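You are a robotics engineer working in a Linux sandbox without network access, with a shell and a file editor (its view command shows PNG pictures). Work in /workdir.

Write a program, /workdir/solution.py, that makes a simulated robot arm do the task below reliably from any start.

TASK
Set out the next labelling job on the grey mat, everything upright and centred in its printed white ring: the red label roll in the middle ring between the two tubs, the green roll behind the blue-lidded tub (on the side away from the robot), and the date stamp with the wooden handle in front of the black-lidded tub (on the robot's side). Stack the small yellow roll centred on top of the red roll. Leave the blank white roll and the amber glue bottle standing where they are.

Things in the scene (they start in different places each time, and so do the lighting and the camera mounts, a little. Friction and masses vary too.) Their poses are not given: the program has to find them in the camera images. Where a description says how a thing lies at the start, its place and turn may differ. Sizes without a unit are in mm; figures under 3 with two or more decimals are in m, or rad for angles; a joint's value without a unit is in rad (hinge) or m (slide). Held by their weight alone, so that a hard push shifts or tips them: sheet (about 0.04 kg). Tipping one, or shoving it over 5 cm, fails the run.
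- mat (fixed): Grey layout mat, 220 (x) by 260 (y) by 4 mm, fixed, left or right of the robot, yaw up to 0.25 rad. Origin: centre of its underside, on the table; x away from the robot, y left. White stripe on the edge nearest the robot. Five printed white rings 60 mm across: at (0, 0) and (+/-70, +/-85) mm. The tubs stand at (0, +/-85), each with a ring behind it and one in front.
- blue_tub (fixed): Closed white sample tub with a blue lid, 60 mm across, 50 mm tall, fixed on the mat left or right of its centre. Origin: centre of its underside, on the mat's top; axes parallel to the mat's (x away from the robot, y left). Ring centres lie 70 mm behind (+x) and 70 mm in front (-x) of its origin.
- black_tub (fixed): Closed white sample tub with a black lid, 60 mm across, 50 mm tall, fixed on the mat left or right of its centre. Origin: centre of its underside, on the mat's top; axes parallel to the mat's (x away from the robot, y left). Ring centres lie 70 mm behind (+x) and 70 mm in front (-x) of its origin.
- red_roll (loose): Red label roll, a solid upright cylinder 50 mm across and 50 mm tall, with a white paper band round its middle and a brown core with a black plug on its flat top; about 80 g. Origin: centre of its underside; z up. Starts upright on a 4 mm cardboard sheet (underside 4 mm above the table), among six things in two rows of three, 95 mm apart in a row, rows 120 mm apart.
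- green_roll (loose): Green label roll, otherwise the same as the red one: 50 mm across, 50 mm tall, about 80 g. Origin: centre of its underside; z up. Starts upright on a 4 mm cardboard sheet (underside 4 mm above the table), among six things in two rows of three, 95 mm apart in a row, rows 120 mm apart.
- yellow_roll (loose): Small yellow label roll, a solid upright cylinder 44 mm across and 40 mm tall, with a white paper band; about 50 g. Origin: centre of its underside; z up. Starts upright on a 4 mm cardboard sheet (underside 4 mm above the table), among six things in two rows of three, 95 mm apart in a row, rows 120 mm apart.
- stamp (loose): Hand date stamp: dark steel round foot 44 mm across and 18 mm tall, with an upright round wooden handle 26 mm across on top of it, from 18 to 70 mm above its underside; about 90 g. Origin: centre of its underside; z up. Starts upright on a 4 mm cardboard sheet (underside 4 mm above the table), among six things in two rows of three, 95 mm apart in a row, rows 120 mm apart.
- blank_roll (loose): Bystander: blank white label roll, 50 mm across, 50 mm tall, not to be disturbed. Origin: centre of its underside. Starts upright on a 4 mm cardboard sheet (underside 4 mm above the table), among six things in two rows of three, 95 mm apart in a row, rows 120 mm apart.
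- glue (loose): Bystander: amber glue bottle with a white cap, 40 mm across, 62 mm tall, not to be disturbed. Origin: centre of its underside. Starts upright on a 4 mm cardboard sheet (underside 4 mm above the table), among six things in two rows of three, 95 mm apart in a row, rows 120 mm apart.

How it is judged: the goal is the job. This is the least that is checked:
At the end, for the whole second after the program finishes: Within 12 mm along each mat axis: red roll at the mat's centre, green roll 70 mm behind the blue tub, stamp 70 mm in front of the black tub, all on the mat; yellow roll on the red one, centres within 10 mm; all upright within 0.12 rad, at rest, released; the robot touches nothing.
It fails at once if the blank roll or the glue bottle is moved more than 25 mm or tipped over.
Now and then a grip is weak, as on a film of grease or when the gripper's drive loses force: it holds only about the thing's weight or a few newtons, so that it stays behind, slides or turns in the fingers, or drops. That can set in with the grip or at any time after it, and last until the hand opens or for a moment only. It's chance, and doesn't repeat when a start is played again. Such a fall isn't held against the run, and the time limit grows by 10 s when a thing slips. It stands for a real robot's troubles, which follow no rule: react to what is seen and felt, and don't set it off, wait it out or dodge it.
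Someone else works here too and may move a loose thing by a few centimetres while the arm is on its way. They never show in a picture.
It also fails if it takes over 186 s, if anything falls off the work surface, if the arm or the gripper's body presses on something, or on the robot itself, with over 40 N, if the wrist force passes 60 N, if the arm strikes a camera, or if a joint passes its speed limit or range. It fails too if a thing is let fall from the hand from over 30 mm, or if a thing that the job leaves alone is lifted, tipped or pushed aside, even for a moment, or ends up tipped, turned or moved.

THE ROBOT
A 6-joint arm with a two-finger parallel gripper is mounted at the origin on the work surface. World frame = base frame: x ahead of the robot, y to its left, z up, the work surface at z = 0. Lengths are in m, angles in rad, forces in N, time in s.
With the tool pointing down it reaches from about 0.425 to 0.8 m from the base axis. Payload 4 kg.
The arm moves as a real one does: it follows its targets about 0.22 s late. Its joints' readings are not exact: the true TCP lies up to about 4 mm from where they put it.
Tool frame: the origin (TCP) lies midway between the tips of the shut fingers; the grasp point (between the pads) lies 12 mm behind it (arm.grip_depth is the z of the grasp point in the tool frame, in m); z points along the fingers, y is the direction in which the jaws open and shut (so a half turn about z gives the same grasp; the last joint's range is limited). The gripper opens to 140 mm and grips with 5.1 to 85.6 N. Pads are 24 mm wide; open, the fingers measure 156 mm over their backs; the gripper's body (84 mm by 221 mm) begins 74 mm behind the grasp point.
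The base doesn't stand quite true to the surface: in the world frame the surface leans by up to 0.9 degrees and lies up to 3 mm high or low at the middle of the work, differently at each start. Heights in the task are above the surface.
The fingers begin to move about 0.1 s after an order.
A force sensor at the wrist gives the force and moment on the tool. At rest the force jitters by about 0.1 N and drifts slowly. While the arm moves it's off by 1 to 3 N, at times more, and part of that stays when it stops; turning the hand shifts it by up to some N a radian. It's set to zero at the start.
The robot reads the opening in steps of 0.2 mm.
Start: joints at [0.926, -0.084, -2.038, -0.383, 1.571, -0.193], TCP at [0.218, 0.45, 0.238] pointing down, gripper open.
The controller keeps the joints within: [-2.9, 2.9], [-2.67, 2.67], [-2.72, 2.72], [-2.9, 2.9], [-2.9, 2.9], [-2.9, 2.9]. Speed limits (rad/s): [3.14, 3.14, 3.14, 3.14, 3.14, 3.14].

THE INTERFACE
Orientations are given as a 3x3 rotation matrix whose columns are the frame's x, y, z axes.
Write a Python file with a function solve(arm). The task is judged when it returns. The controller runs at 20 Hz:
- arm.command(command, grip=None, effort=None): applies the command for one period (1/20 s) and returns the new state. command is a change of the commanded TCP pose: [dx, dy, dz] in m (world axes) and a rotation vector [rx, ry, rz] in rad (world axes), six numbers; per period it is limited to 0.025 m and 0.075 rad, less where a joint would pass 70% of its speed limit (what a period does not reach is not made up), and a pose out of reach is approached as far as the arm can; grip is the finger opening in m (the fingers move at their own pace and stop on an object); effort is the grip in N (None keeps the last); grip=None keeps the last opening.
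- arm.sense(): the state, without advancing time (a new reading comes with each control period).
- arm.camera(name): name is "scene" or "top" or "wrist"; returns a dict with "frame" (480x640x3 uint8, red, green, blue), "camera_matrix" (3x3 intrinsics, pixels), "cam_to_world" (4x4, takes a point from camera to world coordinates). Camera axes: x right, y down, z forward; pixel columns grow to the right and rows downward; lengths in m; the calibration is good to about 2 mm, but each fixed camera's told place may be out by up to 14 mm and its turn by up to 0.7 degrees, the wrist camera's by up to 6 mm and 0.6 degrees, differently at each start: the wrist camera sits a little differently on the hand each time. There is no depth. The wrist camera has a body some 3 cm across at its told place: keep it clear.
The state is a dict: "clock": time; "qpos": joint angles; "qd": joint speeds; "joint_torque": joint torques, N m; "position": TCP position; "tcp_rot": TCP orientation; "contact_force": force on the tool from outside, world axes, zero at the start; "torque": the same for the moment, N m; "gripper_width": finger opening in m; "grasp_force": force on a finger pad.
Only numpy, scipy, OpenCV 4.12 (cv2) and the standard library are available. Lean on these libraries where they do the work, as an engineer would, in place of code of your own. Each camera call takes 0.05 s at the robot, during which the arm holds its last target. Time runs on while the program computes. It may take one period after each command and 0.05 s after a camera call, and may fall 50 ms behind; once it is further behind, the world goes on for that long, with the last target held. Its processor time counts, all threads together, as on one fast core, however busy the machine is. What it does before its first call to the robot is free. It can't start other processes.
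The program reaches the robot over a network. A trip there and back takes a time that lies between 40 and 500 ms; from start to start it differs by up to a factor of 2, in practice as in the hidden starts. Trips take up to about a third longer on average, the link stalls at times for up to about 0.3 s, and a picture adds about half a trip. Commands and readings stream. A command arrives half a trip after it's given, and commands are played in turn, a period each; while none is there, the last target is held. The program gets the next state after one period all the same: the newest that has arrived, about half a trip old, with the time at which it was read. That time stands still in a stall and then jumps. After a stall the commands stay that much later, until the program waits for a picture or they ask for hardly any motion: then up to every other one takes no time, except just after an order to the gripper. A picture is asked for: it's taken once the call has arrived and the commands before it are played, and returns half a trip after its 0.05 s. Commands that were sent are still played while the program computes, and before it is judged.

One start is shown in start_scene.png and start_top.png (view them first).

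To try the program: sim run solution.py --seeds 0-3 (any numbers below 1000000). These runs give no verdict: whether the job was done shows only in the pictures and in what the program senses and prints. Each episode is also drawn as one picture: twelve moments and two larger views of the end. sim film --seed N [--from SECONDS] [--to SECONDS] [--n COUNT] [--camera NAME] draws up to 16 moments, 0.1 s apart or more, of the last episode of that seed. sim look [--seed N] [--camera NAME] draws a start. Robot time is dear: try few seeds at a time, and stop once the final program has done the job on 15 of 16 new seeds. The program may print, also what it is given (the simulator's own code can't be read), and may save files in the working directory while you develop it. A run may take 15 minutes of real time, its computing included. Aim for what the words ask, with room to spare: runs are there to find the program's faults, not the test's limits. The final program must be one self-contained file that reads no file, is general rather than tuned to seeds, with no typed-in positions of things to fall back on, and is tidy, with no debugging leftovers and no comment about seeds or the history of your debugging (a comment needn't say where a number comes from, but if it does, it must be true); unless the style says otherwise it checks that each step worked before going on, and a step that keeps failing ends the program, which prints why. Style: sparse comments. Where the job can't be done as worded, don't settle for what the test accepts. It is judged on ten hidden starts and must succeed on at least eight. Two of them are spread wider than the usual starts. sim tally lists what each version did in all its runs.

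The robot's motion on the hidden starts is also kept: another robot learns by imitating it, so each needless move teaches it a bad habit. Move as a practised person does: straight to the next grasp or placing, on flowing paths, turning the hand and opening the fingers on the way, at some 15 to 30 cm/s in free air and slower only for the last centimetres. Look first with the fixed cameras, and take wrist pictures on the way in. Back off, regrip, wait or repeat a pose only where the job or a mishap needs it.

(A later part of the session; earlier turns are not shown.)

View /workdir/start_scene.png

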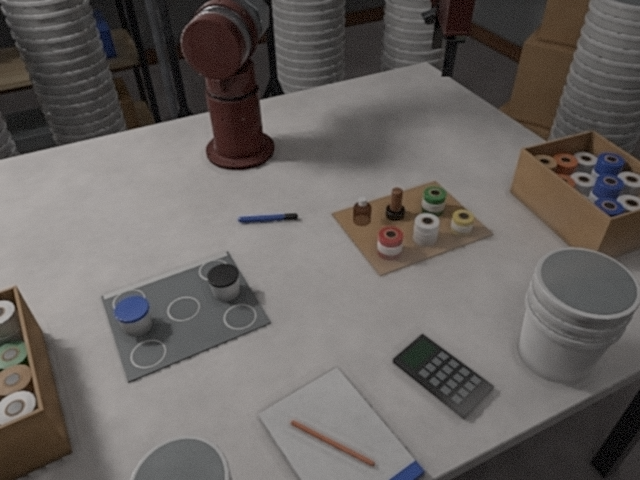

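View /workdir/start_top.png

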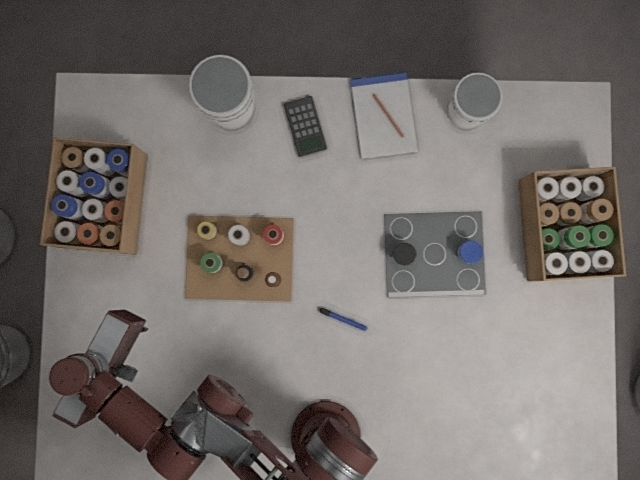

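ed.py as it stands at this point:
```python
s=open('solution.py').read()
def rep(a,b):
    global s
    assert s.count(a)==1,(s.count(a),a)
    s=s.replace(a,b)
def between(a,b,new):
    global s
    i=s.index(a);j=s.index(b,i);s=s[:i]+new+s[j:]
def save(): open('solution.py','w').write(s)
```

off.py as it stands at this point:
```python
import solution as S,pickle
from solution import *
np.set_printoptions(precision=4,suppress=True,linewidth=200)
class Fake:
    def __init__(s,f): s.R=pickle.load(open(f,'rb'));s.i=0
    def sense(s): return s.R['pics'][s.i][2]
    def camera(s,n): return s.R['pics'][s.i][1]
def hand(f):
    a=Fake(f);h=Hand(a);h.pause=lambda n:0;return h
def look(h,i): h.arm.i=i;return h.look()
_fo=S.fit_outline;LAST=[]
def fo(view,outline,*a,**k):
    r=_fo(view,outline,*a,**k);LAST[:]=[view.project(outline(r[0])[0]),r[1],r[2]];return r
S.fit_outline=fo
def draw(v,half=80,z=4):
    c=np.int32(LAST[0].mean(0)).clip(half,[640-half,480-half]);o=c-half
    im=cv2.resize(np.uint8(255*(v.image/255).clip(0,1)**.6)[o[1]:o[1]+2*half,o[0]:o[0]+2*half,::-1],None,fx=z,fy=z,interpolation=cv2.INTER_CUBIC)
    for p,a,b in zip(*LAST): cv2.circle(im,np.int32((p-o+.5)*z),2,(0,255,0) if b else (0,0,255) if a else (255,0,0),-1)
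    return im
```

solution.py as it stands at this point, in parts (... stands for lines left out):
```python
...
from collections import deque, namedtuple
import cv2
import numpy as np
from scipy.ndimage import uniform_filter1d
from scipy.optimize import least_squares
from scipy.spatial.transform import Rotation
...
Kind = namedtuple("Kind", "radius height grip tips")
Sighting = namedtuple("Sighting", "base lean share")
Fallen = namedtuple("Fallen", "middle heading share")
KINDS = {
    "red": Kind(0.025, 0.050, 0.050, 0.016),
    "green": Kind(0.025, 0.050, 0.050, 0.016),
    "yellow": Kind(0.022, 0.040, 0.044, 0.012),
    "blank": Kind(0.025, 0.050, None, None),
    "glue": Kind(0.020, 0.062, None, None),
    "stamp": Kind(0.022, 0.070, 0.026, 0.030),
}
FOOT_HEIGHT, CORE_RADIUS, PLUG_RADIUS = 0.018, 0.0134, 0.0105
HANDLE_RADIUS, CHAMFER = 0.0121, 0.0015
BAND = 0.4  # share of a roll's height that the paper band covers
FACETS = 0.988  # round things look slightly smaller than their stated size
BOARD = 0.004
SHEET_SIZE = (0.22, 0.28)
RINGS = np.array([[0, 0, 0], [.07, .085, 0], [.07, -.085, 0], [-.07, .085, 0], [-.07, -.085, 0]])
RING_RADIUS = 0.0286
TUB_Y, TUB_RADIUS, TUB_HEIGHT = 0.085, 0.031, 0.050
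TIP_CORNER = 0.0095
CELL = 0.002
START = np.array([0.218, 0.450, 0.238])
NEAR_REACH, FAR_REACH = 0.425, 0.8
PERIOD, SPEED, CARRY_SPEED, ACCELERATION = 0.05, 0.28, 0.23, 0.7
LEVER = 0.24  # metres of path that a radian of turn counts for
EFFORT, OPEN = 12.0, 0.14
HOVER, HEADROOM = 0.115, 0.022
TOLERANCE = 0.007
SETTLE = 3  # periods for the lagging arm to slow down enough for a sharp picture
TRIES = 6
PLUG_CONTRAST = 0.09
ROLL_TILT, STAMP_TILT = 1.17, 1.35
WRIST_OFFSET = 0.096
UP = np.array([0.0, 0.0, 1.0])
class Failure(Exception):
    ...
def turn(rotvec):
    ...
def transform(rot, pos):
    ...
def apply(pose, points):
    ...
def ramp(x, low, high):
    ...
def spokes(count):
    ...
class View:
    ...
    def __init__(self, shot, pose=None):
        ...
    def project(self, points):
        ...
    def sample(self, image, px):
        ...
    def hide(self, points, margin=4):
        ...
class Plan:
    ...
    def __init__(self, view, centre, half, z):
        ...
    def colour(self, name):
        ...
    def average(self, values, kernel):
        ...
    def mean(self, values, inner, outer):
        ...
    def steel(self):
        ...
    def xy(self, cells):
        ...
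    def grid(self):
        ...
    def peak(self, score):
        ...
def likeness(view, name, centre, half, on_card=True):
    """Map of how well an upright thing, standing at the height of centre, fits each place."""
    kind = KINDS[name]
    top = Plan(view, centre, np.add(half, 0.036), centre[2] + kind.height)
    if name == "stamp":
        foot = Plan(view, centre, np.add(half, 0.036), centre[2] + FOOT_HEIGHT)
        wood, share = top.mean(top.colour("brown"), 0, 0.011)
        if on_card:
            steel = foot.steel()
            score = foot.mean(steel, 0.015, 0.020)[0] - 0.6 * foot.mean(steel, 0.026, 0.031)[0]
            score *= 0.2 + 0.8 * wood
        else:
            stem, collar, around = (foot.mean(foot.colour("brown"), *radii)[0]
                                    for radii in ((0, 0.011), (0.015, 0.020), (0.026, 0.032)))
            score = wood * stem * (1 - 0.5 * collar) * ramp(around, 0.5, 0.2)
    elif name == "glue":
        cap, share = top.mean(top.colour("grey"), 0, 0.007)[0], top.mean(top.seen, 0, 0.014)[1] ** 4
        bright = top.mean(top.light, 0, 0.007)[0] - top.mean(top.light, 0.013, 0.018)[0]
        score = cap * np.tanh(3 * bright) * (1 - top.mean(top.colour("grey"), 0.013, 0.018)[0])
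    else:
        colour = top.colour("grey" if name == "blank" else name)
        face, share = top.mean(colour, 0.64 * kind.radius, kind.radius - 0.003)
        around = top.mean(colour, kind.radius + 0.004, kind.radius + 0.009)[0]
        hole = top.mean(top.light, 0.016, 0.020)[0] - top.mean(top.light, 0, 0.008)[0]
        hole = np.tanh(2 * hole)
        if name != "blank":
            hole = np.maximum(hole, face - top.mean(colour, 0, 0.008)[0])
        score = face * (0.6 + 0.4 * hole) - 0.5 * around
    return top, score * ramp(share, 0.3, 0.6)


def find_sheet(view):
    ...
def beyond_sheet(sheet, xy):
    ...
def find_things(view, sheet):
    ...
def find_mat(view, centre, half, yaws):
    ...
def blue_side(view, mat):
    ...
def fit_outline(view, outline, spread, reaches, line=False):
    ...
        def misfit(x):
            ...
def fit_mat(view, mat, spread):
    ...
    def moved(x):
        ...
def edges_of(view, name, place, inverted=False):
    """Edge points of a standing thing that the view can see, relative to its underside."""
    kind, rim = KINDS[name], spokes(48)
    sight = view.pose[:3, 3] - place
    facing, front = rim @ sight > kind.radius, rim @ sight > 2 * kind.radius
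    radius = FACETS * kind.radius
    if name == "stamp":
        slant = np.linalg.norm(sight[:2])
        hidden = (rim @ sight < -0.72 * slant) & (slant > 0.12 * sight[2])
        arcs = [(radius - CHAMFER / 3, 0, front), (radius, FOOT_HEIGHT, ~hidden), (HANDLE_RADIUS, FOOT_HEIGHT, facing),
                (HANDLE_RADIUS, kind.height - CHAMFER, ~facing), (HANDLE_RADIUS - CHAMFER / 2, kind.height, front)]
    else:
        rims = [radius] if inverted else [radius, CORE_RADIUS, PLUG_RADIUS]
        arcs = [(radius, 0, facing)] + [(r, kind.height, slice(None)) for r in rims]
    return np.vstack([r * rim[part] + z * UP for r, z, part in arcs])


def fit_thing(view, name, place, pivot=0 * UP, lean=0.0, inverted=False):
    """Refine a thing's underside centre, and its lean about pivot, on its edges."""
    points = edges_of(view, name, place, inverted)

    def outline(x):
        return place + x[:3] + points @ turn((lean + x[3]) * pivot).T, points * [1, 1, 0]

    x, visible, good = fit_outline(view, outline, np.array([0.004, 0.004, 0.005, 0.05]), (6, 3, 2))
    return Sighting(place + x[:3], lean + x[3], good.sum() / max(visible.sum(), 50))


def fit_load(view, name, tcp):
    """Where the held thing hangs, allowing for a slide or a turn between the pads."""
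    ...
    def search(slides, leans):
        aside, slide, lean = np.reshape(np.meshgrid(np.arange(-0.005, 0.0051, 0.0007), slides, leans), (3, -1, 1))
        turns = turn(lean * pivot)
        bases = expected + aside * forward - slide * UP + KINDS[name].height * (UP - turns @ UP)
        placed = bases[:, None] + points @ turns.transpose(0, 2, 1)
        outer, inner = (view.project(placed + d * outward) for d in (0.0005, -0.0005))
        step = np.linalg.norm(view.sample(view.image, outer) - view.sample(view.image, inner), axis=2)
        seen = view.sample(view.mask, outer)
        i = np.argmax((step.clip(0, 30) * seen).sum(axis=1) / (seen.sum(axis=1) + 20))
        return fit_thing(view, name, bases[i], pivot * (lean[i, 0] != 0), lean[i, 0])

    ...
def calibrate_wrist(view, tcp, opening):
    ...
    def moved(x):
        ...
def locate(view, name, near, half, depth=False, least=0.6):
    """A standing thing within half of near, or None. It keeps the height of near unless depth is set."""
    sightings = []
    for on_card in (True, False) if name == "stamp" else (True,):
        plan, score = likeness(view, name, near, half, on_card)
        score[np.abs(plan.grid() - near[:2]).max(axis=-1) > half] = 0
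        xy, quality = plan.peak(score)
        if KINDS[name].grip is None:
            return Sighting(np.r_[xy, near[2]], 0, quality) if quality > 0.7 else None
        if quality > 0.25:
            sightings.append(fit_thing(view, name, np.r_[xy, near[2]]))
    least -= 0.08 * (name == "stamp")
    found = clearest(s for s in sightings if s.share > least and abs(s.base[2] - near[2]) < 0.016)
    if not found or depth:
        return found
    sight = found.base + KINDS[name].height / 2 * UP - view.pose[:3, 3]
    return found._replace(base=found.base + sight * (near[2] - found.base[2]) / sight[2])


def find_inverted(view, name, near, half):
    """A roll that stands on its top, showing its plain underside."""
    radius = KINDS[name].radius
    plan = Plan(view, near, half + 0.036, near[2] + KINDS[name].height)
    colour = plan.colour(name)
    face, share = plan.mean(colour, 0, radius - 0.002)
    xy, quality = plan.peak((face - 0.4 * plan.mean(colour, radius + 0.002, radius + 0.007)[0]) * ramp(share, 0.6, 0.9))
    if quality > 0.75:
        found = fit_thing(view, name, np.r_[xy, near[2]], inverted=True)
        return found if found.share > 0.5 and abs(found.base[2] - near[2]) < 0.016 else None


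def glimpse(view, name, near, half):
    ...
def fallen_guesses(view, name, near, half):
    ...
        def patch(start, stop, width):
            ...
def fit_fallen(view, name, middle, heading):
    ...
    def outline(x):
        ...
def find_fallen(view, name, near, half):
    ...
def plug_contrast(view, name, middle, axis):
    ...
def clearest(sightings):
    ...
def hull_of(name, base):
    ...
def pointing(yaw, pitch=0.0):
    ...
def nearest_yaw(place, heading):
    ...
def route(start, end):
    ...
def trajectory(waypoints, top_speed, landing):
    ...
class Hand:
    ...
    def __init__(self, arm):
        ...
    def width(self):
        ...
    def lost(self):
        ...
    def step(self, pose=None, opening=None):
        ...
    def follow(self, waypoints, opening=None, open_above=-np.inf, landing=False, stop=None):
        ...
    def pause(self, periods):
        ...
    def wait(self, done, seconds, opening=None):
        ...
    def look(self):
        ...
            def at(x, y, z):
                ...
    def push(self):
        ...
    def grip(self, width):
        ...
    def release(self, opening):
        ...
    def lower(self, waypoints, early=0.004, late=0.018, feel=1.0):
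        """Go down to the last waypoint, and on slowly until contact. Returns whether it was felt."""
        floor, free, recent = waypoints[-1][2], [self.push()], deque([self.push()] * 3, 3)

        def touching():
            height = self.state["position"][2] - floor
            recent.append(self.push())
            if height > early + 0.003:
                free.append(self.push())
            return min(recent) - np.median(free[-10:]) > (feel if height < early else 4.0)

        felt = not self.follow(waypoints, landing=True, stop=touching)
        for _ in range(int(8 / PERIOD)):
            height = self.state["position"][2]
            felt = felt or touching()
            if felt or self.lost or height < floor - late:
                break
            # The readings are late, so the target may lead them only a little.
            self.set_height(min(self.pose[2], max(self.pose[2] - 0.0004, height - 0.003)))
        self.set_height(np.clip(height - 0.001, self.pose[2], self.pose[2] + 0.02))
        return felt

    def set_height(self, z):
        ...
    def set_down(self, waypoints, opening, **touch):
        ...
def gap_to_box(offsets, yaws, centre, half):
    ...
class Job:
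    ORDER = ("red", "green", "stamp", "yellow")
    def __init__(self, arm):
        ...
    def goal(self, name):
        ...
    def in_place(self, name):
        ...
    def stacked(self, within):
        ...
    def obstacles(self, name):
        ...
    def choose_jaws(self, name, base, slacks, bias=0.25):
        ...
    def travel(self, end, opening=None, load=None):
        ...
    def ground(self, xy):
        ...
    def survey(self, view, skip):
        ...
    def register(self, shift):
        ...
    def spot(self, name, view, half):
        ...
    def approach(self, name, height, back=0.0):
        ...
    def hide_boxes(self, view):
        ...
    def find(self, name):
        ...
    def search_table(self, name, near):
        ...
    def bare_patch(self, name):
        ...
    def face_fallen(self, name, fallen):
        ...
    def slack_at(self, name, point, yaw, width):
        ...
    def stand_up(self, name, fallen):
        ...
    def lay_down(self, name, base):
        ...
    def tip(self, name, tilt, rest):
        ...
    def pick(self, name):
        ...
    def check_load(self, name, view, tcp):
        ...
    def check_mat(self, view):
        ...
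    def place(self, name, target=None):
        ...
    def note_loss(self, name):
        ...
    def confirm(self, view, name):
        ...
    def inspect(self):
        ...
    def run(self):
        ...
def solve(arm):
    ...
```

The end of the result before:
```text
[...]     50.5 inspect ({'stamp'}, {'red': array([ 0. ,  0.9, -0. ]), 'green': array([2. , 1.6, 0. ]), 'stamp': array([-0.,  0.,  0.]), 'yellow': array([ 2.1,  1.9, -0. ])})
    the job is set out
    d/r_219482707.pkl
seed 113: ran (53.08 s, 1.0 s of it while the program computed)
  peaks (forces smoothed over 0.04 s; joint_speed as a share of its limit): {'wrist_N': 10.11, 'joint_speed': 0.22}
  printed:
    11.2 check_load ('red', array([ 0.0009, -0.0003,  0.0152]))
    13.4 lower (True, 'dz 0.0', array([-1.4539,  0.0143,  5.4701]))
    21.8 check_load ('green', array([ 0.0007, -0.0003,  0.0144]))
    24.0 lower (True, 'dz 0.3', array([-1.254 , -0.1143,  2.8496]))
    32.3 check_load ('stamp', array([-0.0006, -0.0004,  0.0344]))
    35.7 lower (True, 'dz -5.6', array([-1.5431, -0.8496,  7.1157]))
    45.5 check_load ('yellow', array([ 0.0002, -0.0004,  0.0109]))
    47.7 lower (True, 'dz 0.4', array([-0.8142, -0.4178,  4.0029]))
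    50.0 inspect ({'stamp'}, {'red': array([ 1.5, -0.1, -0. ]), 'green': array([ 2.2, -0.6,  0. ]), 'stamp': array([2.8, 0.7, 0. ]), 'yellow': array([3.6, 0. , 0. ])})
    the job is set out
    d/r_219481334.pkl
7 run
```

```bash
cd /workdir; python3 - <<'E'
from ed import *
rep('def fit_thing(view, name, place, pivot','def fit_thing(view, name, place, depth=True, pivot')
rep('0.004, 0.004, 0.005, 0.05','0.004, 0.004, 0.005 if depth else 1e-6, 0.05')
rep('bases[i], pivot','bases[i], True, pivot')
rep('height - 0.001, self.pose[2]','height - 0.0005, self.pose[2]')
save()
E
cat > t13.py <<'E'
from off import *
import glob
T=[]
for f in sorted(glob.glob('d/r_219[234]*')):
    h=hand(f);top=View(h.arm.R['pics'][1][1]);mat,_=find_mat(top,np.array([.55,0,BOARD]),(.2,.42),np.arange(-.6,.6,.025));b=blue_side(top,mat)
    last=[i for i,p in enumerate(h.arm.R['pics']) if p[2]['grasp_force']>1][-1]
    for i in range(last+1,min(last+3,len(h.arm.R['pics']))):
        v,tcp=look(h,i);y=np.arctan2(mat[1,0],mat[0,0]);m=find_mat(v,mat[:3,3],.06,y+np.array([-.025,0,.025]))[0];m,g=fit_mat(v,m,[.005,.005,.008,.012,.012,.03])
        n=apply(m,np.array([-.07,-b*.085,0]));o=[]
        for c in (1,0):
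            P,sc=likeness(v,'stamp',n,.06,c);xy,q=P.peak(sc)
            r2=fit_thing(v,'stamp',np.r_[xy,n[2]],True);r=fit_thing(v,'stamp',np.r_[xy,n[2]],False);o.append(np.r_[(r.base-n)[:2]*1000,q,r.share,r2.share,(r2.base-n)[2]*1000].round(2))
        T.append(draw(v,50,3));print(f[4:13],i,g,*o)
T+=[T[0]*0]*(-len(T)%6)
cv2.imwrite('d/a.png',np.vstack([np.hstack(T[i:i+6]) for i in range(0,len(T),6)]))
E
python3 t13.py
```

View /workdir/d/a.png

```text
219260345 10 137 [ 2.72  0.8   0.42  0.79  0.68 21.93] [ 2.74  0.83  0.79  0.78  0.68 21.48]
219261342 10 132 [ 1.59 -1.84  0.38  0.81  0.79  1.98] [ 1.54 -1.82  0.56  0.83  0.82  0.42]
219261745 10 132 [ 2.36 -0.97  0.37  0.82  0.62 27.59] [ 2.34 -0.82  0.66  0.78  0.81 -1.6 ]
219276188 10 132 [10.03  1.82  0.33  0.48  0.46  1.8 ] [ 6.59 -0.1   0.22  0.46  0.56 12.81]
219276188 11 119 [ 3.63  2.    0.34  0.57  0.47 16.02] [ 3.1   1.3   0.48  0.67  0.7  -5.33]
219294335 10 130 [ 9.04 -3.33  0.24  0.51  0.54 53.49] [ 70.76 -75.16   0.34   0.31   0.34  11.29]
219294335 11 121 [ 8.86 -2.06  0.34  0.46  0.59 34.5 ] [0.96 0.35 0.55 0.68 0.68 0.62]
219295595 10 133 [ 9.53 -4.12  0.34  0.38  0.59 32.43] [ 2.86  1.62  0.73  0.68  0.68 -3.33]
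219298643 11 138 [ 4.95  1.75  0.34  0.52  0.56 62.82] [ 3.84 -1.59  0.48  0.62  0.66 11.23]
219304093 10 132 [ 3.39  0.08  0.39  0.85  0.73 20.73] [ 3.33 -0.05  0.7   0.82  0.67 18.62]
219449166 10 138 [ 1.74  2.95  0.37  0.48  0.48 57.75] [ 1.87 -0.36  0.45  0.81  0.84 -1.48]
219449957 10 136 [ 8.59  5.4   0.39  0.5   0.51 -1.57] [ 1.52 -0.86  0.51  0.85  0.85 -1.34]
219451523 10 133 [ 3.61  8.46  0.45  0.54  0.72 35.47] [ 0.13 -0.23  0.78  0.89  0.85  3.35]
219454256 10 141 [ 3.21  2.35  0.39  0.49  0.55 22.11] [ 3.01  1.04  0.4   0.63  0.59 22.37]
219454256 11 115 [ 2.81  0.8   0.34  0.69  0.41 17.05] [ 2.44  0.64  0.48  0.69  0.8  -5.81]
219476127 10 147 [ 82.39 -90.73   0.42   0.34   0.42  15.36] [ 2.6   1.04  0.74  0.68  0.66 23.65]
219476127 11 107 [ 2.41  0.87  0.39  0.68  0.68 -2.26] [ 2.35  0.97  0.73  0.68  0.69 -2.82]
219481334 10 143 [ 82.14 -91.76   0.4    0.28   0.36  10.84] [ 3.27  0.86  0.67  0.75  0.66 24.38]
219481334 11 105 [ 2.9   0.89  0.37  0.77  0.73 -2.78] [ 2.89  0.52  0.64  0.75  0.78 -3.3 ]
219482707 10 144 [ 1.99  1.13  0.36  0.72  0.62 23.96] [ 2.14  0.79  0.78  0.76  0.62 27.99]
219482707 11 105 [ 1.94  0.93  0.33  0.78  0.77 -0.42] [ 1.94  0.94  0.79  0.77  0.78 -0.41]
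```

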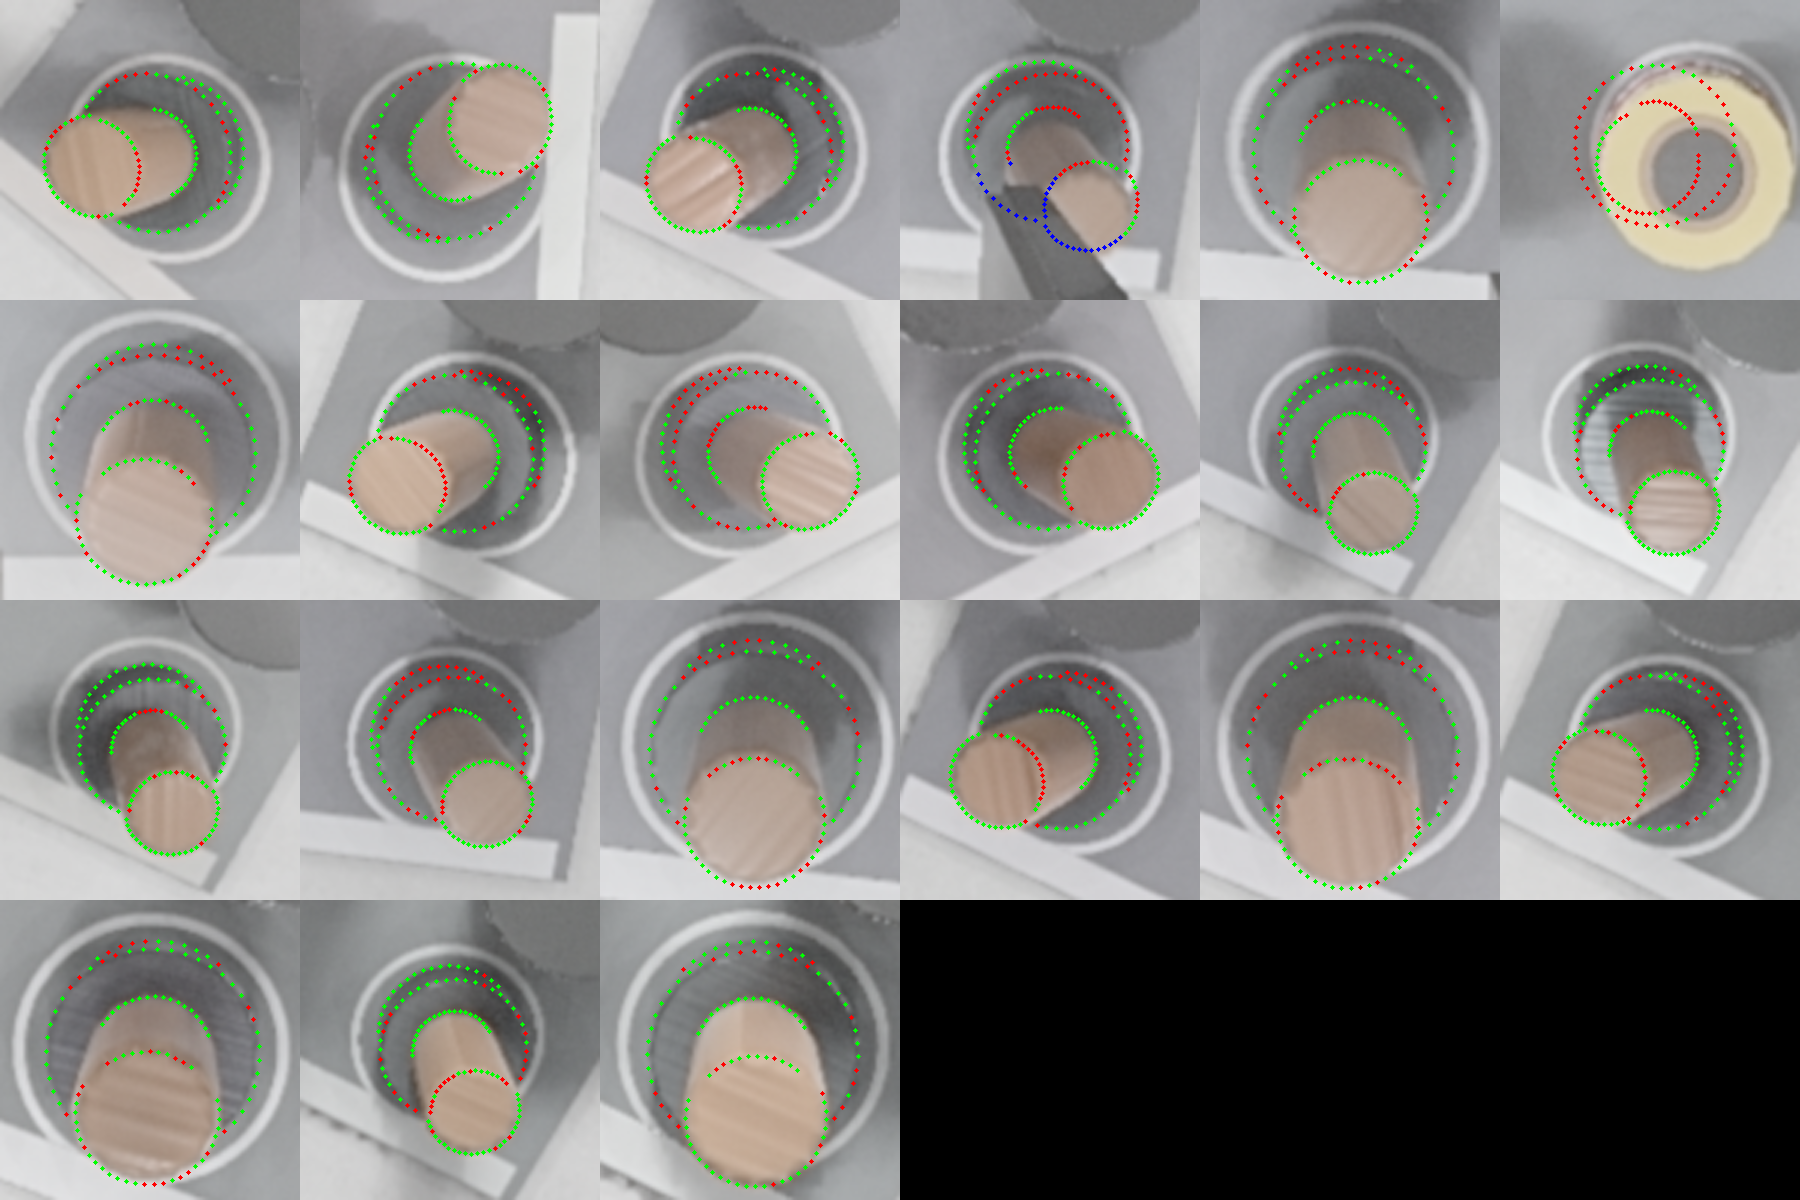

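```bash
cd /workdir; python3 - <<'E'
from ed import *
between('    least -= 0.08 *','def find_inverted','''    if name == "stamp":
        sightings.append(fit_thing(view, name, near, depth))
        least -= 0.06
    return clearest(s for s in sightings if s.share > least and abs(s.base[2] - near[2]) < 0.016)


''')
rep('sightings.append(fit_thing(view, name, np.r_[xy, near[2]]))','sightings.append(fit_thing(view, name, np.r_[xy, near[2]], depth))')
rep('score = wood * stem * (1','score = wood * (0.3 + 0.7 * stem) * (1')
save()
E
cat solution.py; awk 'length>120' solution.py | wc -l; python3 -m pyflakes solution.py
```

```text
"""Set out the labelling job: find things with the top camera, refine with the wrist camera."""
from collections import deque, namedtuple

import cv2
import numpy as np
from scipy.ndimage import uniform_filter1d
from scipy.optimize import least_squares
from scipy.spatial.transform import Rotation

cv2.setNumThreads(1)

# radius, height; grip: width between the pads; tips: fingertips above the underside
Kind = namedtuple("Kind", "radius height grip tips")
Sighting = namedtuple("Sighting", "base lean share")
Fallen = namedtuple("Fallen", "middle heading share")
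KINDS = {
    "red": Kind(0.025, 0.050, 0.050, 0.016),
    "green": Kind(0.025, 0.050, 0.050, 0.016),
    "yellow": Kind(0.022, 0.040, 0.044, 0.012),
    "blank": Kind(0.025, 0.050, None, None),
    "glue": Kind(0.020, 0.062, None, None),
    "stamp": Kind(0.022, 0.070, 0.026, 0.030),
}
FOOT_HEIGHT, CORE_RADIUS, PLUG_RADIUS = 0.018, 0.0134, 0.0105
HANDLE_RADIUS, CHAMFER = 0.0121, 0.0015
BAND = 0.4  # share of a roll's height that the paper band covers
FACETS = 0.988  # round things look slightly smaller than their stated size
BOARD = 0.004
SHEET_SIZE = (0.22, 0.28)
RINGS = np.array([[0, 0, 0], [.07, .085, 0], [.07, -.085, 0], [-.07, .085, 0], [-.07, -.085, 0]])
RING_RADIUS = 0.0286
TUB_Y, TUB_RADIUS, TUB_HEIGHT = 0.085, 0.031, 0.050
TIP_CORNER = 0.0095
CELL = 0.002
START = np.array([0.218, 0.450, 0.238])
NEAR_REACH, FAR_REACH = 0.425, 0.8
PERIOD, SPEED, CARRY_SPEED, ACCELERATION = 0.05, 0.28, 0.23, 0.7
LEVER = 0.24  # metres of path that a radian of turn counts for
EFFORT, OPEN = 12.0, 0.14
HOVER, HEADROOM = 0.115, 0.022
TOLERANCE = 0.007
SETTLE = 3  # periods for the lagging arm to slow down enough for a sharp picture
TRIES = 6
PLUG_CONTRAST = 0.09
ROLL_TILT, STAMP_TILT = 1.17, 1.35
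WRIST_OFFSET = 0.096
UP = np.array([0.0, 0.0, 1.0])


class Failure(Exception):
    pass


def turn(rotvec):
    return Rotation.from_rotvec(rotvec).as_matrix()


def transform(rot, pos):
    pose = np.eye(4)
    pose[:3, :3], pose[:3, 3] = rot, pos
    return pose


def apply(pose, points):
    return points @ pose[:3, :3].T + pose[:3, 3]


def ramp(x, low, high):
    return np.clip((x - low) / (high - low), 0, 1)


def spokes(count):
    a = np.arange(count) * 2 * np.pi / count
    return np.c_[np.cos(a), np.sin(a), np.zeros(count)]


# ---------------------------------------------------------------- pictures

class View:
    """A white-balanced picture with its pose and a mask of the usable pixels."""

    def __init__(self, shot, pose=None):
        frame, self.matrix = shot["frame"], shot["camera_matrix"]
        self.pose = shot["cam_to_world"] if pose is None else pose
        self.mask = np.ones(frame.shape[:2], np.float32)
        few = frame[::8, ::8].reshape(-1, 3).astype(np.float32)
        grey = few[(np.ptp(few, axis=1) < 0.18 * few.max(axis=1)) & (few.max(axis=1) > 70)]
        tint = np.median(grey / grey.mean(axis=1, keepdims=True), axis=0) if len(grey) > 50 else 1
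        self.image = cv2.GaussianBlur(frame.astype(np.float32) / np.float32(tint), (0, 0), 0.6)

    def project(self, points):
        q = (points - self.pose[:3, 3]) @ self.pose[:3, :3] @ self.matrix.T
        return q[..., :2] / q[..., 2:]

    def sample(self, image, px):
        return cv2.remap(image, px.astype(np.float32), None, cv2.INTER_LINEAR)

    def hide(self, points, margin=4):
        hull = cv2.convexHull(np.int32(np.round(self.project(points))))
        cv2.fillConvexPoly(self.mask, hull, 0)
        cv2.polylines(self.mask, [hull], True, 0, 2 * margin)


class Plan:
    """A view resampled on a level plane: rows run along world x, columns along y."""

    def __init__(self, view, centre, half, z):
        cells = np.int32(np.broadcast_to(half, 2) / CELL)
        self.corner, self.z = np.asarray(centre[:2]) - cells * CELL, z
        grid = np.array([[0, CELL, self.corner[0]], [CELL, 0, self.corner[1]], [0, 0, z], [0, 0, 1]])
        warp = view.matrix @ np.linalg.inv(view.pose)[:3] @ grid
        size = (2 * int(cells[1]) + 1, 2 * int(cells[0]) + 1)
        flags = cv2.INTER_LINEAR | cv2.WARP_INVERSE_MAP
        self.seen = np.float32(cv2.warpPerspective(view.mask, warp, size, flags=flags) > 0.99)
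        r, g, b = cv2.split(np.log(cv2.warpPerspective(view.image, warp, size, flags=flags) + 10))
        self.light, self.r, self.rg, self.gb = g, r, r - g, g - b

    def colour(self, name):
        rg, gb = self.rg, self.gb
        if name == "red":
            return ramp(rg - 1.3 * np.abs(gb), 0.08, 0.25)
        if name == "green":
            return ramp(np.minimum(-rg, 2 * gb), 0.06, 0.2)
        if name == "yellow":
            return ramp(gb - 1.2 * np.abs(rg), 0.03, 0.15)
        if name == "blue":
            return ramp(-gb, 0.12, 0.3)
        if name == "brown":
            return ramp(np.minimum(rg, gb), 0.03, 0.1) * ramp(rg - 1.6 * gb, 0.2, 0.1)
        return ramp(np.abs(rg) + np.abs(gb), 0.3, 0.12)

    def average(self, values, kernel):
        """Mean over the visible part of a kernel round each cell, and the share that is visible."""
        kernel = np.float32(kernel / kernel.sum())
        total, share = (cv2.filter2D(v, -1, kernel, borderType=cv2.BORDER_CONSTANT)
                        for v in (values * self.seen, self.seen))
        return total / np.maximum(share, 1e-3), share

    def mean(self, values, inner, outer):
        n = int(outer / CELL) + 1
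        radius = np.hypot(*np.mgrid[-n:n + 1, -n:n + 1]) * CELL
        return self.average(values, ramp(radius - inner, -CELL, 0) * ramp(radius - outer, CELL, 0))

    def steel(self):
        dim = np.median(self.r[self.seen > 0] if self.seen.any() else self.r) - self.r
        warmth = np.exp(-dim) * (1 - np.exp(-self.rg - self.gb))
        return ramp(np.abs(warmth), 0.26, 0.06) * np.tanh(2 * dim + 0.2).clip(0)

    def xy(self, cells):
        return self.corner + np.asarray(cells) * CELL

    def grid(self):
        return self.xy(np.moveaxis(np.indices(self.seen.shape), 0, -1))

    def peak(self, score):
        cell = np.unravel_index(np.argmax(score), score.shape)
        return self.xy(cell), float(score[cell])


def likeness(view, name, centre, half, on_card=True):
    """Map of how well an upright thing, standing at the height of centre, fits each place."""
    kind = KINDS[name]
    top = Plan(view, centre, np.add(half, 0.036), centre[2] + kind.height)
    if name == "stamp":
        foot = Plan(view, centre, np.add(half, 0.036), centre[2] + FOOT_HEIGHT)
        wood, share = top.mean(top.colour("brown"), 0, 0.011)
        if on_card:
            steel = foot.steel()
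            score = foot.mean(steel, 0.015, 0.020)[0] - 0.6 * foot.mean(steel, 0.026, 0.031)[0]
            score *= 0.2 + 0.8 * wood
        else:
            stem, collar, around = (foot.mean(foot.colour("brown"), *radii)[0]
                                    for radii in ((0, 0.011), (0.015, 0.020), (0.026, 0.032)))
            score = wood * (0.3 + 0.7 * stem) * (1 - 0.5 * collar) * ramp(around, 0.5, 0.2)
    elif name == "glue":
        cap, share = top.mean(top.colour("grey"), 0, 0.007)[0], top.mean(top.seen, 0, 0.014)[1] ** 4
        bright = top.mean(top.light, 0, 0.007)[0] - top.mean(top.light, 0.013, 0.018)[0]
        score = cap * np.tanh(3 * bright) * (1 - top.mean(top.colour("grey"), 0.013, 0.018)[0])
    else:
        colour = top.colour("grey" if name == "blank" else name)
        face, share = top.mean(colour, 0.64 * kind.radius, kind.radius - 0.003)
        around = top.mean(colour, kind.radius + 0.004, kind.radius + 0.009)[0]
        hole = top.mean(top.light, 0.016, 0.020)[0] - top.mean(top.light, 0, 0.008)[0]
        hole = np.tanh(2 * hole)
        if name != "blank":
            hole = np.maximum(hole, face - top.mean(colour, 0, 0.008)[0])
        score = face * (0.6 + 0.4 * hole) - 0.5 * around
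    return top, score * ramp(share, 0.3, 0.6)


def find_sheet(view):
    """Pose of the cardboard sheet, and the outline of all other cardboard (the stock boxes)."""
    plan = Plan(view, (0.55, 0), (0.32, 0.70), BOARD)
    brown = plan.colour("brown")
    coarse = cv2.resize(brown[:-1, :-1], None, fx=1 / 2, fy=1 / 2, interpolation=cv2.INTER_AREA)
    offsets = np.moveaxis(np.mgrid[-50:51, -50:51], 0, -1) * 2 * CELL
    best = (-np.inf,)
    for yaw in np.arange(-0.8, 0.8, 0.08):
        out = (np.abs(offsets @ turn(yaw * UP)[:2, :2]) - np.divide(SHEET_SIZE, 2)).max(axis=-1)
        inside, rim = out < 0, (out > 0.004) & (out < 0.02)
        score = cv2.filter2D(coarse, -1, inside / inside.sum() - 0.5 * rim / rim.sum())
        cell = np.unravel_index(np.argmax(score), score.shape)
        best = max(best, (score[cell], yaw, cell))
    if best[0] < 0.45:
        raise Failure("the cardboard sheet is not in sight")
    sheet = transform(turn(best[1] * UP), [*plan.xy(2 * np.array(best[2]) + 0.5), BOARD])
    rest = np.uint8((brown > 0.5) & (beyond_sheet(sheet, plan.grid()) > 0.008))
    rest = cv2.morphologyEx(rest, cv2.MORPH_OPEN, np.ones((5, 5), np.uint8))
    contours = cv2.findContours(rest, cv2.RETR_EXTERNAL, cv2.CHAIN_APPROX_NONE)[0]
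    walls = [plan.xy(c[::3, 0, ::-1]) for c in contours if cv2.contourArea(c) * CELL ** 2 > 0.002]
    return sheet, np.vstack(walls + [np.empty((0, 2))])


def beyond_sheet(sheet, xy):
    return (np.abs((xy - sheet[:2, 3]) @ sheet[:2, :2]) - np.divide(SHEET_SIZE, 2)).max(axis=-1)


def find_things(view, sheet):
    places = {}
    for name in KINDS:
        plan, score = likeness(view, name, sheet[:3, 3], 0.19)
        grid = plan.grid()
        score[beyond_sheet(sheet, grid) > -0.008] = 0
        for other in places.values():
            score[np.linalg.norm(grid - other[:2], axis=-1) < 0.04] = 0
        xy, quality = plan.peak(score)
        if quality < 0.12:
            raise Failure(f"the {name} one is not on the sheet")
        places[name] = np.r_[xy, BOARD]
    return places


def find_mat(view, centre, half, yaws):
    """Pose of the mat's top from the pattern of its five rings, and how well it fits."""
    plan = Plan(view, centre, np.add(half, 0.16), centre[2])
    lines = cv2.morphologyEx(plan.light, cv2.MORPH_TOPHAT, np.ones((5, 5), np.uint8)).clip(0, 0.3)
    ring, share = plan.mean(lines, RING_RADIUS, RING_RADIUS)
    ring = (ring - plan.mean(lines, 0.018, 0.023)[0]) * share
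    reach = int(0.13 / CELL)
    rows, cols = np.subtract(ring.shape, 2 * reach)
    best = (-np.inf,)
    for yaw in yaws:
        shifts = reach + np.int32(np.round(RINGS @ turn(yaw * UP).T / CELL))
        score = sum(ring[i:i + rows, j:j + cols] for i, j, _ in shifts)
        cell = np.unravel_index(np.argmax(score), score.shape)
        best = max(best, (score[cell], yaw, cell))
    return transform(turn(best[1] * UP), [*plan.xy(np.add(best[2], reach)), centre[2]]), best[0]


def blue_side(view, mat):
    blue = []
    for side in (1, -1):
        lid = apply(mat, np.array([0, side * TUB_Y, TUB_HEIGHT]))
        blue.append(Plan(view, lid, 0.016, lid[2]).colour("blue").mean())
    if abs(blue[0] - blue[1]) < 0.2:
        raise Failure("cannot tell the blue lid from the black one")
    return 1 if blue[0] > blue[1] else -1


def fit_outline(view, outline, spread, reaches, line=False):
    """Fit a model to the edges (or bright lines) of a picture.

    outline(x) gives world points and their outward directions, spread the prior on x.
    Returns x and, for each point, whether it is visible and whether it lies on an edge.
    """
    x = np.zeros(len(spread))
    for reach in reaches:
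        points, outward = outline(x)
        px = view.project(points)
        normal = view.project(points + 1e-4 * outward) - px
        normal /= np.linalg.norm(normal, axis=1, keepdims=True)
        steps = np.arange(-reach - 2, reach + 2.1, 0.5)
        probes = px[:, None] + steps[:, None] * normal[:, None]
        profile = view.sample(view.image, probes)
        visible = view.sample(view.mask, probes).min(axis=1) > 0.99
        if line:
            grey = profile.mean(axis=2)
            strength = grey[:, 4:-4] - np.maximum(grey[:, :-8], grey[:, 8:])
        else:
            strength = np.linalg.norm(profile[:, 6:-2] - profile[:, 2:-6], axis=2)
        steps = steps[4:-4]
        best = np.argmax(strength * (1 - 0.5 * (steps / reach) ** 2), axis=1)
        near = np.abs(steps - steps[best][:, None]) <= 1
        peak = (strength * near).max(axis=1)
        weight = near * (strength - 0.5 * peak[:, None]).clip(1e-6)
        found = px + normal * ((weight @ steps) / weight.sum(axis=1))[:, None]
        used = visible & (peak > (4 if line else 10))

        def misfit(x):
            return ((view.project(outline(x)[0]) - found) * normal).sum(axis=1)

        x = least_squares(lambda x: np.r_[misfit(x)[used], x / spread], x, x_scale=spread,
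                          loss="cauchy", f_scale=max(0.8, reach / 4), max_nfev=8).x
    return x, visible, used & (np.abs(misfit(x)) < 1.2)


def fit_mat(view, mat, spread):
    rim = np.tile(spokes(36), (len(RINGS), 1))
    points = np.repeat(RINGS, 36, axis=0) + RING_RADIUS * rim

    def moved(x):
        return mat @ transform(turn(x[3:]), x[:3])

    x, _, good = fit_outline(view, lambda x: (apply(moved(x), points), rim @ mat[:3, :3].T),
                             np.array(spread), (8, 4, 2), line=True)
    return moved(x), int(good.sum())


def edges_of(view, name, place, inverted=False):
    """Edge points of a standing thing that the view can see, relative to its underside."""
    kind, rim = KINDS[name], spokes(48)
    sight = view.pose[:3, 3] - place
    facing, front = rim @ sight > kind.radius, rim @ sight > 2 * kind.radius
    radius = FACETS * kind.radius
    if name == "stamp":
        slant = np.linalg.norm(sight[:2])
        hidden = (rim @ sight < -0.72 * slant) & (slant > 0.12 * sight[2])
        arcs = [(radius - CHAMFER / 3, 0, front), (radius, FOOT_HEIGHT, ~hidden), (HANDLE_RADIUS, FOOT_HEIGHT, facing),
                (HANDLE_RADIUS, kind.height - CHAMFER, ~facing), (HANDLE_RADIUS - CHAMFER / 2, kind.height, front)]
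    else:
        rims = [radius] if inverted else [radius, CORE_RADIUS, PLUG_RADIUS]
        arcs = [(radius, 0, facing)] + [(r, kind.height, slice(None)) for r in rims]
    return np.vstack([r * rim[part] + z * UP for r, z, part in arcs])


def fit_thing(view, name, place, depth=True, pivot=0 * UP, lean=0.0, inverted=False):
    """Refine a thing's underside centre, and its lean about pivot, on its edges."""
    points = edges_of(view, name, place, inverted)

    def outline(x):
        return place + x[:3] + points @ turn((lean + x[3]) * pivot).T, points * [1, 1, 0]

    x, visible, good = fit_outline(view, outline, np.array([0.004, 0.004, 0.005 if depth else 1e-6, 0.05]), (6, 3, 2))
    return Sighting(place + x[:3], lean + x[3], good.sum() / max(visible.sum(), 50))


def fit_load(view, name, tcp):
    """Where the held thing hangs, allowing for a slide or a turn between the pads."""
    expected, forward, pivot = apply(tcp, KINDS[name].tips * UP), tcp[:3, 0], tcp[:3, 1]
< truncated lines 340-787 >
...    if found:
                    self.things[name] = found.base

    def register(self, shift):
        """Correct all that the top camera saw by its offset from the wrist camera."""
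        self.shift = shift
        self.things = {name: place + shift for name, place in self.things.items()}
        self.walls = self.walls + shift[:2]
        self.sheet[:3, 3] += shift
        self.mat[:3, 3] += shift

    def spot(self, name, view, half):
        """Look for the thing standing: at its last height, on the ground or on top of something."""
        place, depth = self.things[name], name != "stamp"
        ground = self.ground(place)
        found = locate(view, name, place, half, depth)
        if not found and place[2] - ground[2] > 0.03:
            found = locate(view, name, ground, half, depth)
        for x, y, radius, top in self.obstacles(name):
            if not found and np.hypot(x - place[0], y - place[1]) < half:
                found = locate(view, name, np.array([x, y, top]), radius, depth, least=0.75)
        if self.shift is None and found:
            seen = {n: locate(view, n, np.r_[p[:2], found.base[2]], 0.04, least=0.75)
                    for n, p in self.things.items() if n != name}
            shifts = [s.base - self.things[n] for n, s in {**seen, name: found}.items() if s]
            # One thing may have been moved since the top picture: of two, trust the smaller shift.
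            self.register(np.median(shifts, axis=0) if len(shifts) > 2 else min(shifts, key=np.linalg.norm))
        self.survey(view, skip=name)
        if found:
            self.things[name] = found.base
        return found is not None

    def approach(self, name, height, back=0.0):
        """Go over the thing's last known place and take a picture."""
        place = self.things[name]
        yaw, opening, _ = self.choose_jaws(name, place, (0.012, 0.007), 0.25 if self.homes else 0.6)
        self.travel(np.r_[place + height * UP - back * pointing(yaw)[:, 0], yaw, 0], opening)
        return self.hide_boxes(self.hand.look()[0])

    def hide_boxes(self, view):
        for walls in (self.walls[self.walls[:, 1] > 0], self.walls[self.walls[:, 1] < 0]):
            if len(walls) and self.shift is not None:
                view.hide(np.c_[walls, np.zeros(len(walls))], margin=1)
        return view

    def find(self, name):
        """Hover over the thing. Returns False if it had fallen over and has been handled instead."""
        for attempt in range(4):
            height, back = (HOVER, 0) if attempt == 0 else (2 * HOVER, 0.06)
            view, half = self.approach(name, height, back), 0.9 * height
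            if self.spot(name, view, half):
                if attempt == 0 or self.spot(name, self.approach(name, HOVER), 0.06):
                    return True
                continue
            near, half = self.ground(self.things[name]), half + 0.04
            inverted = name != "stamp" and find_inverted(view, name, near, half)
            if inverted:
                self.lay_down(name, inverted.base)
                return False
            fallen = find_fallen(view, name, near, half)
            if fallen:
                self.stand_up(name, fallen)
                return False
            xy = None if name == "stamp" or attempt == 2 else glimpse(view, name, near, half)
            if xy is not None:
                self.things[name] = self.ground(xy)
            elif attempt in (1, 2):
                self.things[name] = self.search_table(name, near)
        raise Failure(f"the {name} one cannot be found")

    def search_table(self, name, near):
        """The likeliest place for a lost thing in a new top picture."""
        top = View(self.arm.camera("top"))
        if self.shift is not None:
            top.pose = transform(np.eye(3), self.shift) @ top.pose
        plan, score = likeness(self.hide_boxes(top), name, near, 0.3)
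        quality, _, middle = fallen_guesses(top, name, near, 0.3)[0]
        return self.ground(middle if quality > score.max() else plan.peak(score)[0])

    def bare_patch(self, name):
        """The nearest empty bit of table where the hand can lie on its side, and the yaw to use."""
        things, options = np.vstack([self.obstacles(name)[:, :2], self.walls]), []
        for bearing in np.arange(-1.5, 1.51, 0.1):
            xy = 0.45 * np.array([np.cos(bearing), np.sin(bearing)])
            plan = Plan(self.top, xy - self.shift[:2], 0.05, 0)
            if plan.seen.min() == 0 or plan.colour("grey").min() < 0.5 or np.ptp(plan.light) > 0.45:
                continue
            for yaw in bearing + np.array([-1.65, 1.35]):
                body = xy - 0.14 * np.array([np.cos(yaw), np.sin(yaw)])
                if gap_to_box(things - body, np.array([yaw]), 0, (0.2, 0.111)).min() > 0.05:
                    way = (np.r_[xy, yaw] - self.hand.pose[[0, 1, 3]]) * [1, 1, LEVER]
                    options.append((np.linalg.norm(way), yaw, *xy))
        if not options:
            raise Failure("there is no room to stand a fallen thing up")
        _, yaw, *xy = min(options)
        return self.ground(np.array(xy)) - (BOARD - 0.001) * UP, yaw

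    def face_fallen(self, name, fallen):
        """Look from beyond one end, and return the pose with its heading towards the top end."""
        middle, heading, _ = fallen
        yaw = nearest_yaw(middle, heading + np.pi * round((self.hand.pose[3] - heading) / np.pi))
        beyond = 0 if name == "stamp" else 0.04
        self.travel(np.r_[self.things[name] + beyond * pointing(yaw)[:, 0] + HOVER * UP, yaw, 0], 0.1)
        view, _ = self.hand.look()
        self.survey(view, skip=name)
        middle, heading, share = fit_fallen(view, name, middle, heading)
        if name != "stamp":
            heading += np.pi * round((yaw - heading) / np.pi)
            heading += np.pi * (plug_contrast(view, name, middle, pointing(heading)[:, 0]) < PLUG_CONTRAST)
        return Fallen(middle, heading, share)

    def slack_at(self, name, point, yaw, width):
        """How far each finger may stand off a thing of this width; negative if the hand does not fit."""
        things, yaws = self.obstacles(name), np.array([yaw])
        fingers = gap_to_box(things[:, :2] - point[:2], yaws, width / 2 + 0.006, (0.013, 0.006)) - things[:, 2]
        body = gap_to_box(self.walls - point[:2], yaws, 0, (0.042, 0.111)).min(initial=1)
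        return min(fingers.min() - 0.003, 0.012) if body > 0.005 else -1

    def stand_up(self, name, fallen):
        """Tip a fallen thing upright on bare table, or if it is hemmed in, first lay it there."""
        kind, hand, stamp = KINDS[name], self.hand, name == "stamp"
        print(f"the {name} one has fallen over")
        self.things[name] = self.ground(fallen.middle)
        middle, heading, share = self.face_fallen(name, fallen)
        if share < 0.55:
            return
        # Fingertips along the axis and above the ground; the tilt lets it settle upright by itself.
        along, tips, tilt = (0.045, 0.003, STAMP_TILT) if stamp else (0.55 * kind.height, kind.radius - 0.010, ROLL_TILT)
        grasp = middle + (along - kind.height / 2) * pointing(heading)[:, 0] + (tips - kind.radius) * UP
        if stamp:
            grasp[2] = self.things[name][2] + tips
        yaw, width = nearest_yaw(middle, heading), kind.grip
        if self.slack_at(name, grasp, yaw, width) < 0.004:
            yaw = min((nearest_yaw(middle, heading + side * np.pi / 2) for side in (1, -1)), key=abs)
            grasp[:2], width, tilt = middle[:2], kind.height, 0
        slack = self.slack_at(name, grasp, yaw, width)
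        if slack < 0.002:
            raise Failure(f"the {name} one lies where the hand cannot get at it")
        self.travel(np.r_[grasp[:2], hand.pose[2], yaw, 0], width + 2 * slack)
        if stamp:
            hand.lower([np.r_[grasp, yaw, 0]], early=0.008, feel=2.0)
            hand.follow([np.r_[grasp[:2], hand.state["position"][2] + 0.003, yaw, 0]])
        else:
            hand.follow([np.r_[grasp, yaw, 0]], landing=True)
        if hand.grip(width):
            self.tip(name, tilt, along * np.sin(tilt) + tips * np.cos(tilt))
        else:
            hand.release(width + 2 * slack)

    def lay_down(self, name, base):
        """Put an upside-down roll on its side, from where it can be stood up."""
        print(f"the {name} one stands upside down")
        self.things[name] = base
        inverted = find_inverted(self.approach(name, HOVER), name, base, 0.03)
        if inverted:
            self.things[name] = inverted.base
            if self.pick(name):
                self.tip(name, ROLL_TILT, KINDS[name].radius * np.sin(ROLL_TILT) + KINDS[name].tips * np.cos(ROLL_TILT))

    def tip(self, name, tilt, rest):
        """Set the load on bare table with the hand tilted and its fingertips rest above the table."""
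        hand = self.hand
        patch, yaw = self.bare_patch(name)
        if not self.travel(np.r_[patch + 0.09 * UP, yaw, 0], load=name):
            return self.note_loss(name)
        way = [np.r_[patch + height * UP, yaw, tilt] for height in (0.07, rest)]
        if hand.set_down(way, hand.width + 0.04, early=0.010, feel=2.0):
            self.things[name] = patch - 0.015 * tilt * pointing(yaw)[:, 0]
        else:
            self.note_loss(name)
        hand.follow([np.r_[hand.pose[:2], 0.10, hand.pose[3:]], np.r_[hand.pose[:2], HOVER, hand.pose[3], 0]])

    def pick(self, name):
        kind, base = KINDS[name], self.things[name]
        yaw, opening, room = self.choose_jaws(name, base, (0.012, 0.009, 0.006), bias=0)
        if room < 0.002:
            raise Failure(f"there is no room for the fingers round the {name} one")
        things = self.obstacles(None)
        near = np.linalg.norm(things[:, :2] - base[:2], axis=1) < 0.12
        above = np.r_[base[:2], min(self.hand.pose[2], things[near, 3].max() + HEADROOM), yaw, 0]
        self.homes.setdefault(name, base)
        if not self.hand.follow([above, np.r_[base + kind.tips * UP, yaw, 0]], opening, landing=True,
                                stop=lambda: self.hand.push() > 8):
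            print(f"a finger met something above the {name} one")
            return False
        if self.hand.grip(kind.grip):
            return True
        print(f"missed the {name} one")
        self.hand.release(opening)
        return False

    def check_load(self, name, view, tcp):
        """Offset from the fingertips to the load's underside in the tool frame, or None."""
        base, lean, _ = fit_load(view, name, tcp)
        view.hide(hull_of(name, base))
        return (base - KINDS[name].radius * abs(np.sin(lean)) * UP - tcp[:3, 3]) @ tcp[:3, :3]

    def check_mat(self, view):
        if self.mat_fitted:
            guess, spread = self.mat, [0.003, 0.003, 0.001, 0.002, 0.002, 0.003]
        else:
            yaw = np.arctan2(self.mat[1, 0], self.mat[0, 0])
            guess = find_mat(view, self.mat[:3, 3], 0.06, yaw + np.array([-0.025, 0, 0.025]))[0]
            spread = [0.005, 0.005, 0.008, 0.012, 0.012, 0.03]
        mat, support = fit_mat(view, guess, spread)
        if support >= (14 if self.mat_fitted else 30):
            for name in filter(self.in_place, self.ORDER):
                self.things[name] = apply(mat @ np.linalg.inv(self.mat), self.things[name])
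            self.mat, self.mat_fitted = mat, True

    def place(self, name, target=None):
        """Carry the held thing to its goal (or to target) and stand it there."""
        kind, hand = KINDS[name], self.hand
        stacking = name == "yellow" and target is None
        base = self.goal(name) if target is None else target
        yaw, opening, _ = self.choose_jaws(name, base, (0.008, 0.005))
        # The held roll would hide the red one from straight above.
        back = pointing(yaw)[:, 0] * (0.04 if stacking else 0)
        end = np.r_[base - back + (kind.height + 0.015) * UP, yaw, 0]
        if not self.travel(end, load=name):
            return self.note_loss(name)
        view, tcp = hand.look()
        if hand.lost:
            return self.note_loss(name)
        offset = self.check_load(name, view, tcp)
        self.check_mat(view)
        if not self.mat_fitted:
            raise Failure("the wrist camera does not find the mat's rings")
        self.survey(view, skip=name)
        if stacking and not self.confirm(view, "red"):
            print("the red roll has to be set right first")
            self.doubtful.add("red")
            return self.place(name, self.homes[name])
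        if target is None:
            base = self.goal(name)
        if stacking:
            base[:2] = self.things["red"][:2]
        yaw, opening, _ = self.choose_jaws(name, base, (0.008, 0.005), bias=0)
        down = np.r_[base - pointing(yaw) @ offset, yaw, 0]
        above = np.r_[down[:2], max(hand.pose[2] - 0.012, down[2] + 0.012), down[3:]]
        if not hand.set_down([above, down], opening, late=offset[2] + 0.005):
            return self.note_loss(name)
        self.things[name] = base

    def note_loss(self, name):
        print(f"the {name} one slipped from the fingers")
        self.things[name] = self.ground(self.hand.last_held)
        self.hand.held_width = None

    def confirm(self, view, name):
        """Whether the view shows the thing in its place."""
        found = locate(view, name, self.things[name], 0.06)
        if found:
            self.things[name] = found.base
        return bool(found) and self.in_place(name)

    def inspect(self):
        """Withdraw upwards and note the things that are not seen in place."""
        yaw = self.hand.pose[3]
        self.travel(np.r_[self.mat[:3, 3] - 0.035 * pointing(yaw)[:, 0] + 0.24 * UP, yaw, 0], OPEN)
        view, _ = self.hand.look()
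        self.check_mat(view)
        self.doubtful = {name for name in ("green", "stamp", "yellow") if not self.confirm(view, name)}

    def run(self):
        tries, inspected = dict.fromkeys(self.ORDER, 0), False
        while True:
            todo = [name for name in self.ORDER if name in self.doubtful or not self.in_place(name)]
            if not todo:
                if inspected:
                    return
                self.inspect()
                inspected = True
                continue
            name = "yellow" if todo[0] == "red" and self.stacked(0.03) else todo[0]
            self.doubtful.discard(name)
            tries[name] += 1
            if tries[name] > TRIES:
                raise Failure(f"the {name} one is still not in place after {TRIES} tries")
            if not self.find(name):
                inspected = False
            elif name != todo[0] or not self.in_place(name):
                inspected = False
                if self.pick(name):
                    self.place(name)


def solve(arm):
    try:
        Job(arm).run()
        print("the job is set out")
    except Failure as reason:
        print(f"stopped: {reason}")
3
```

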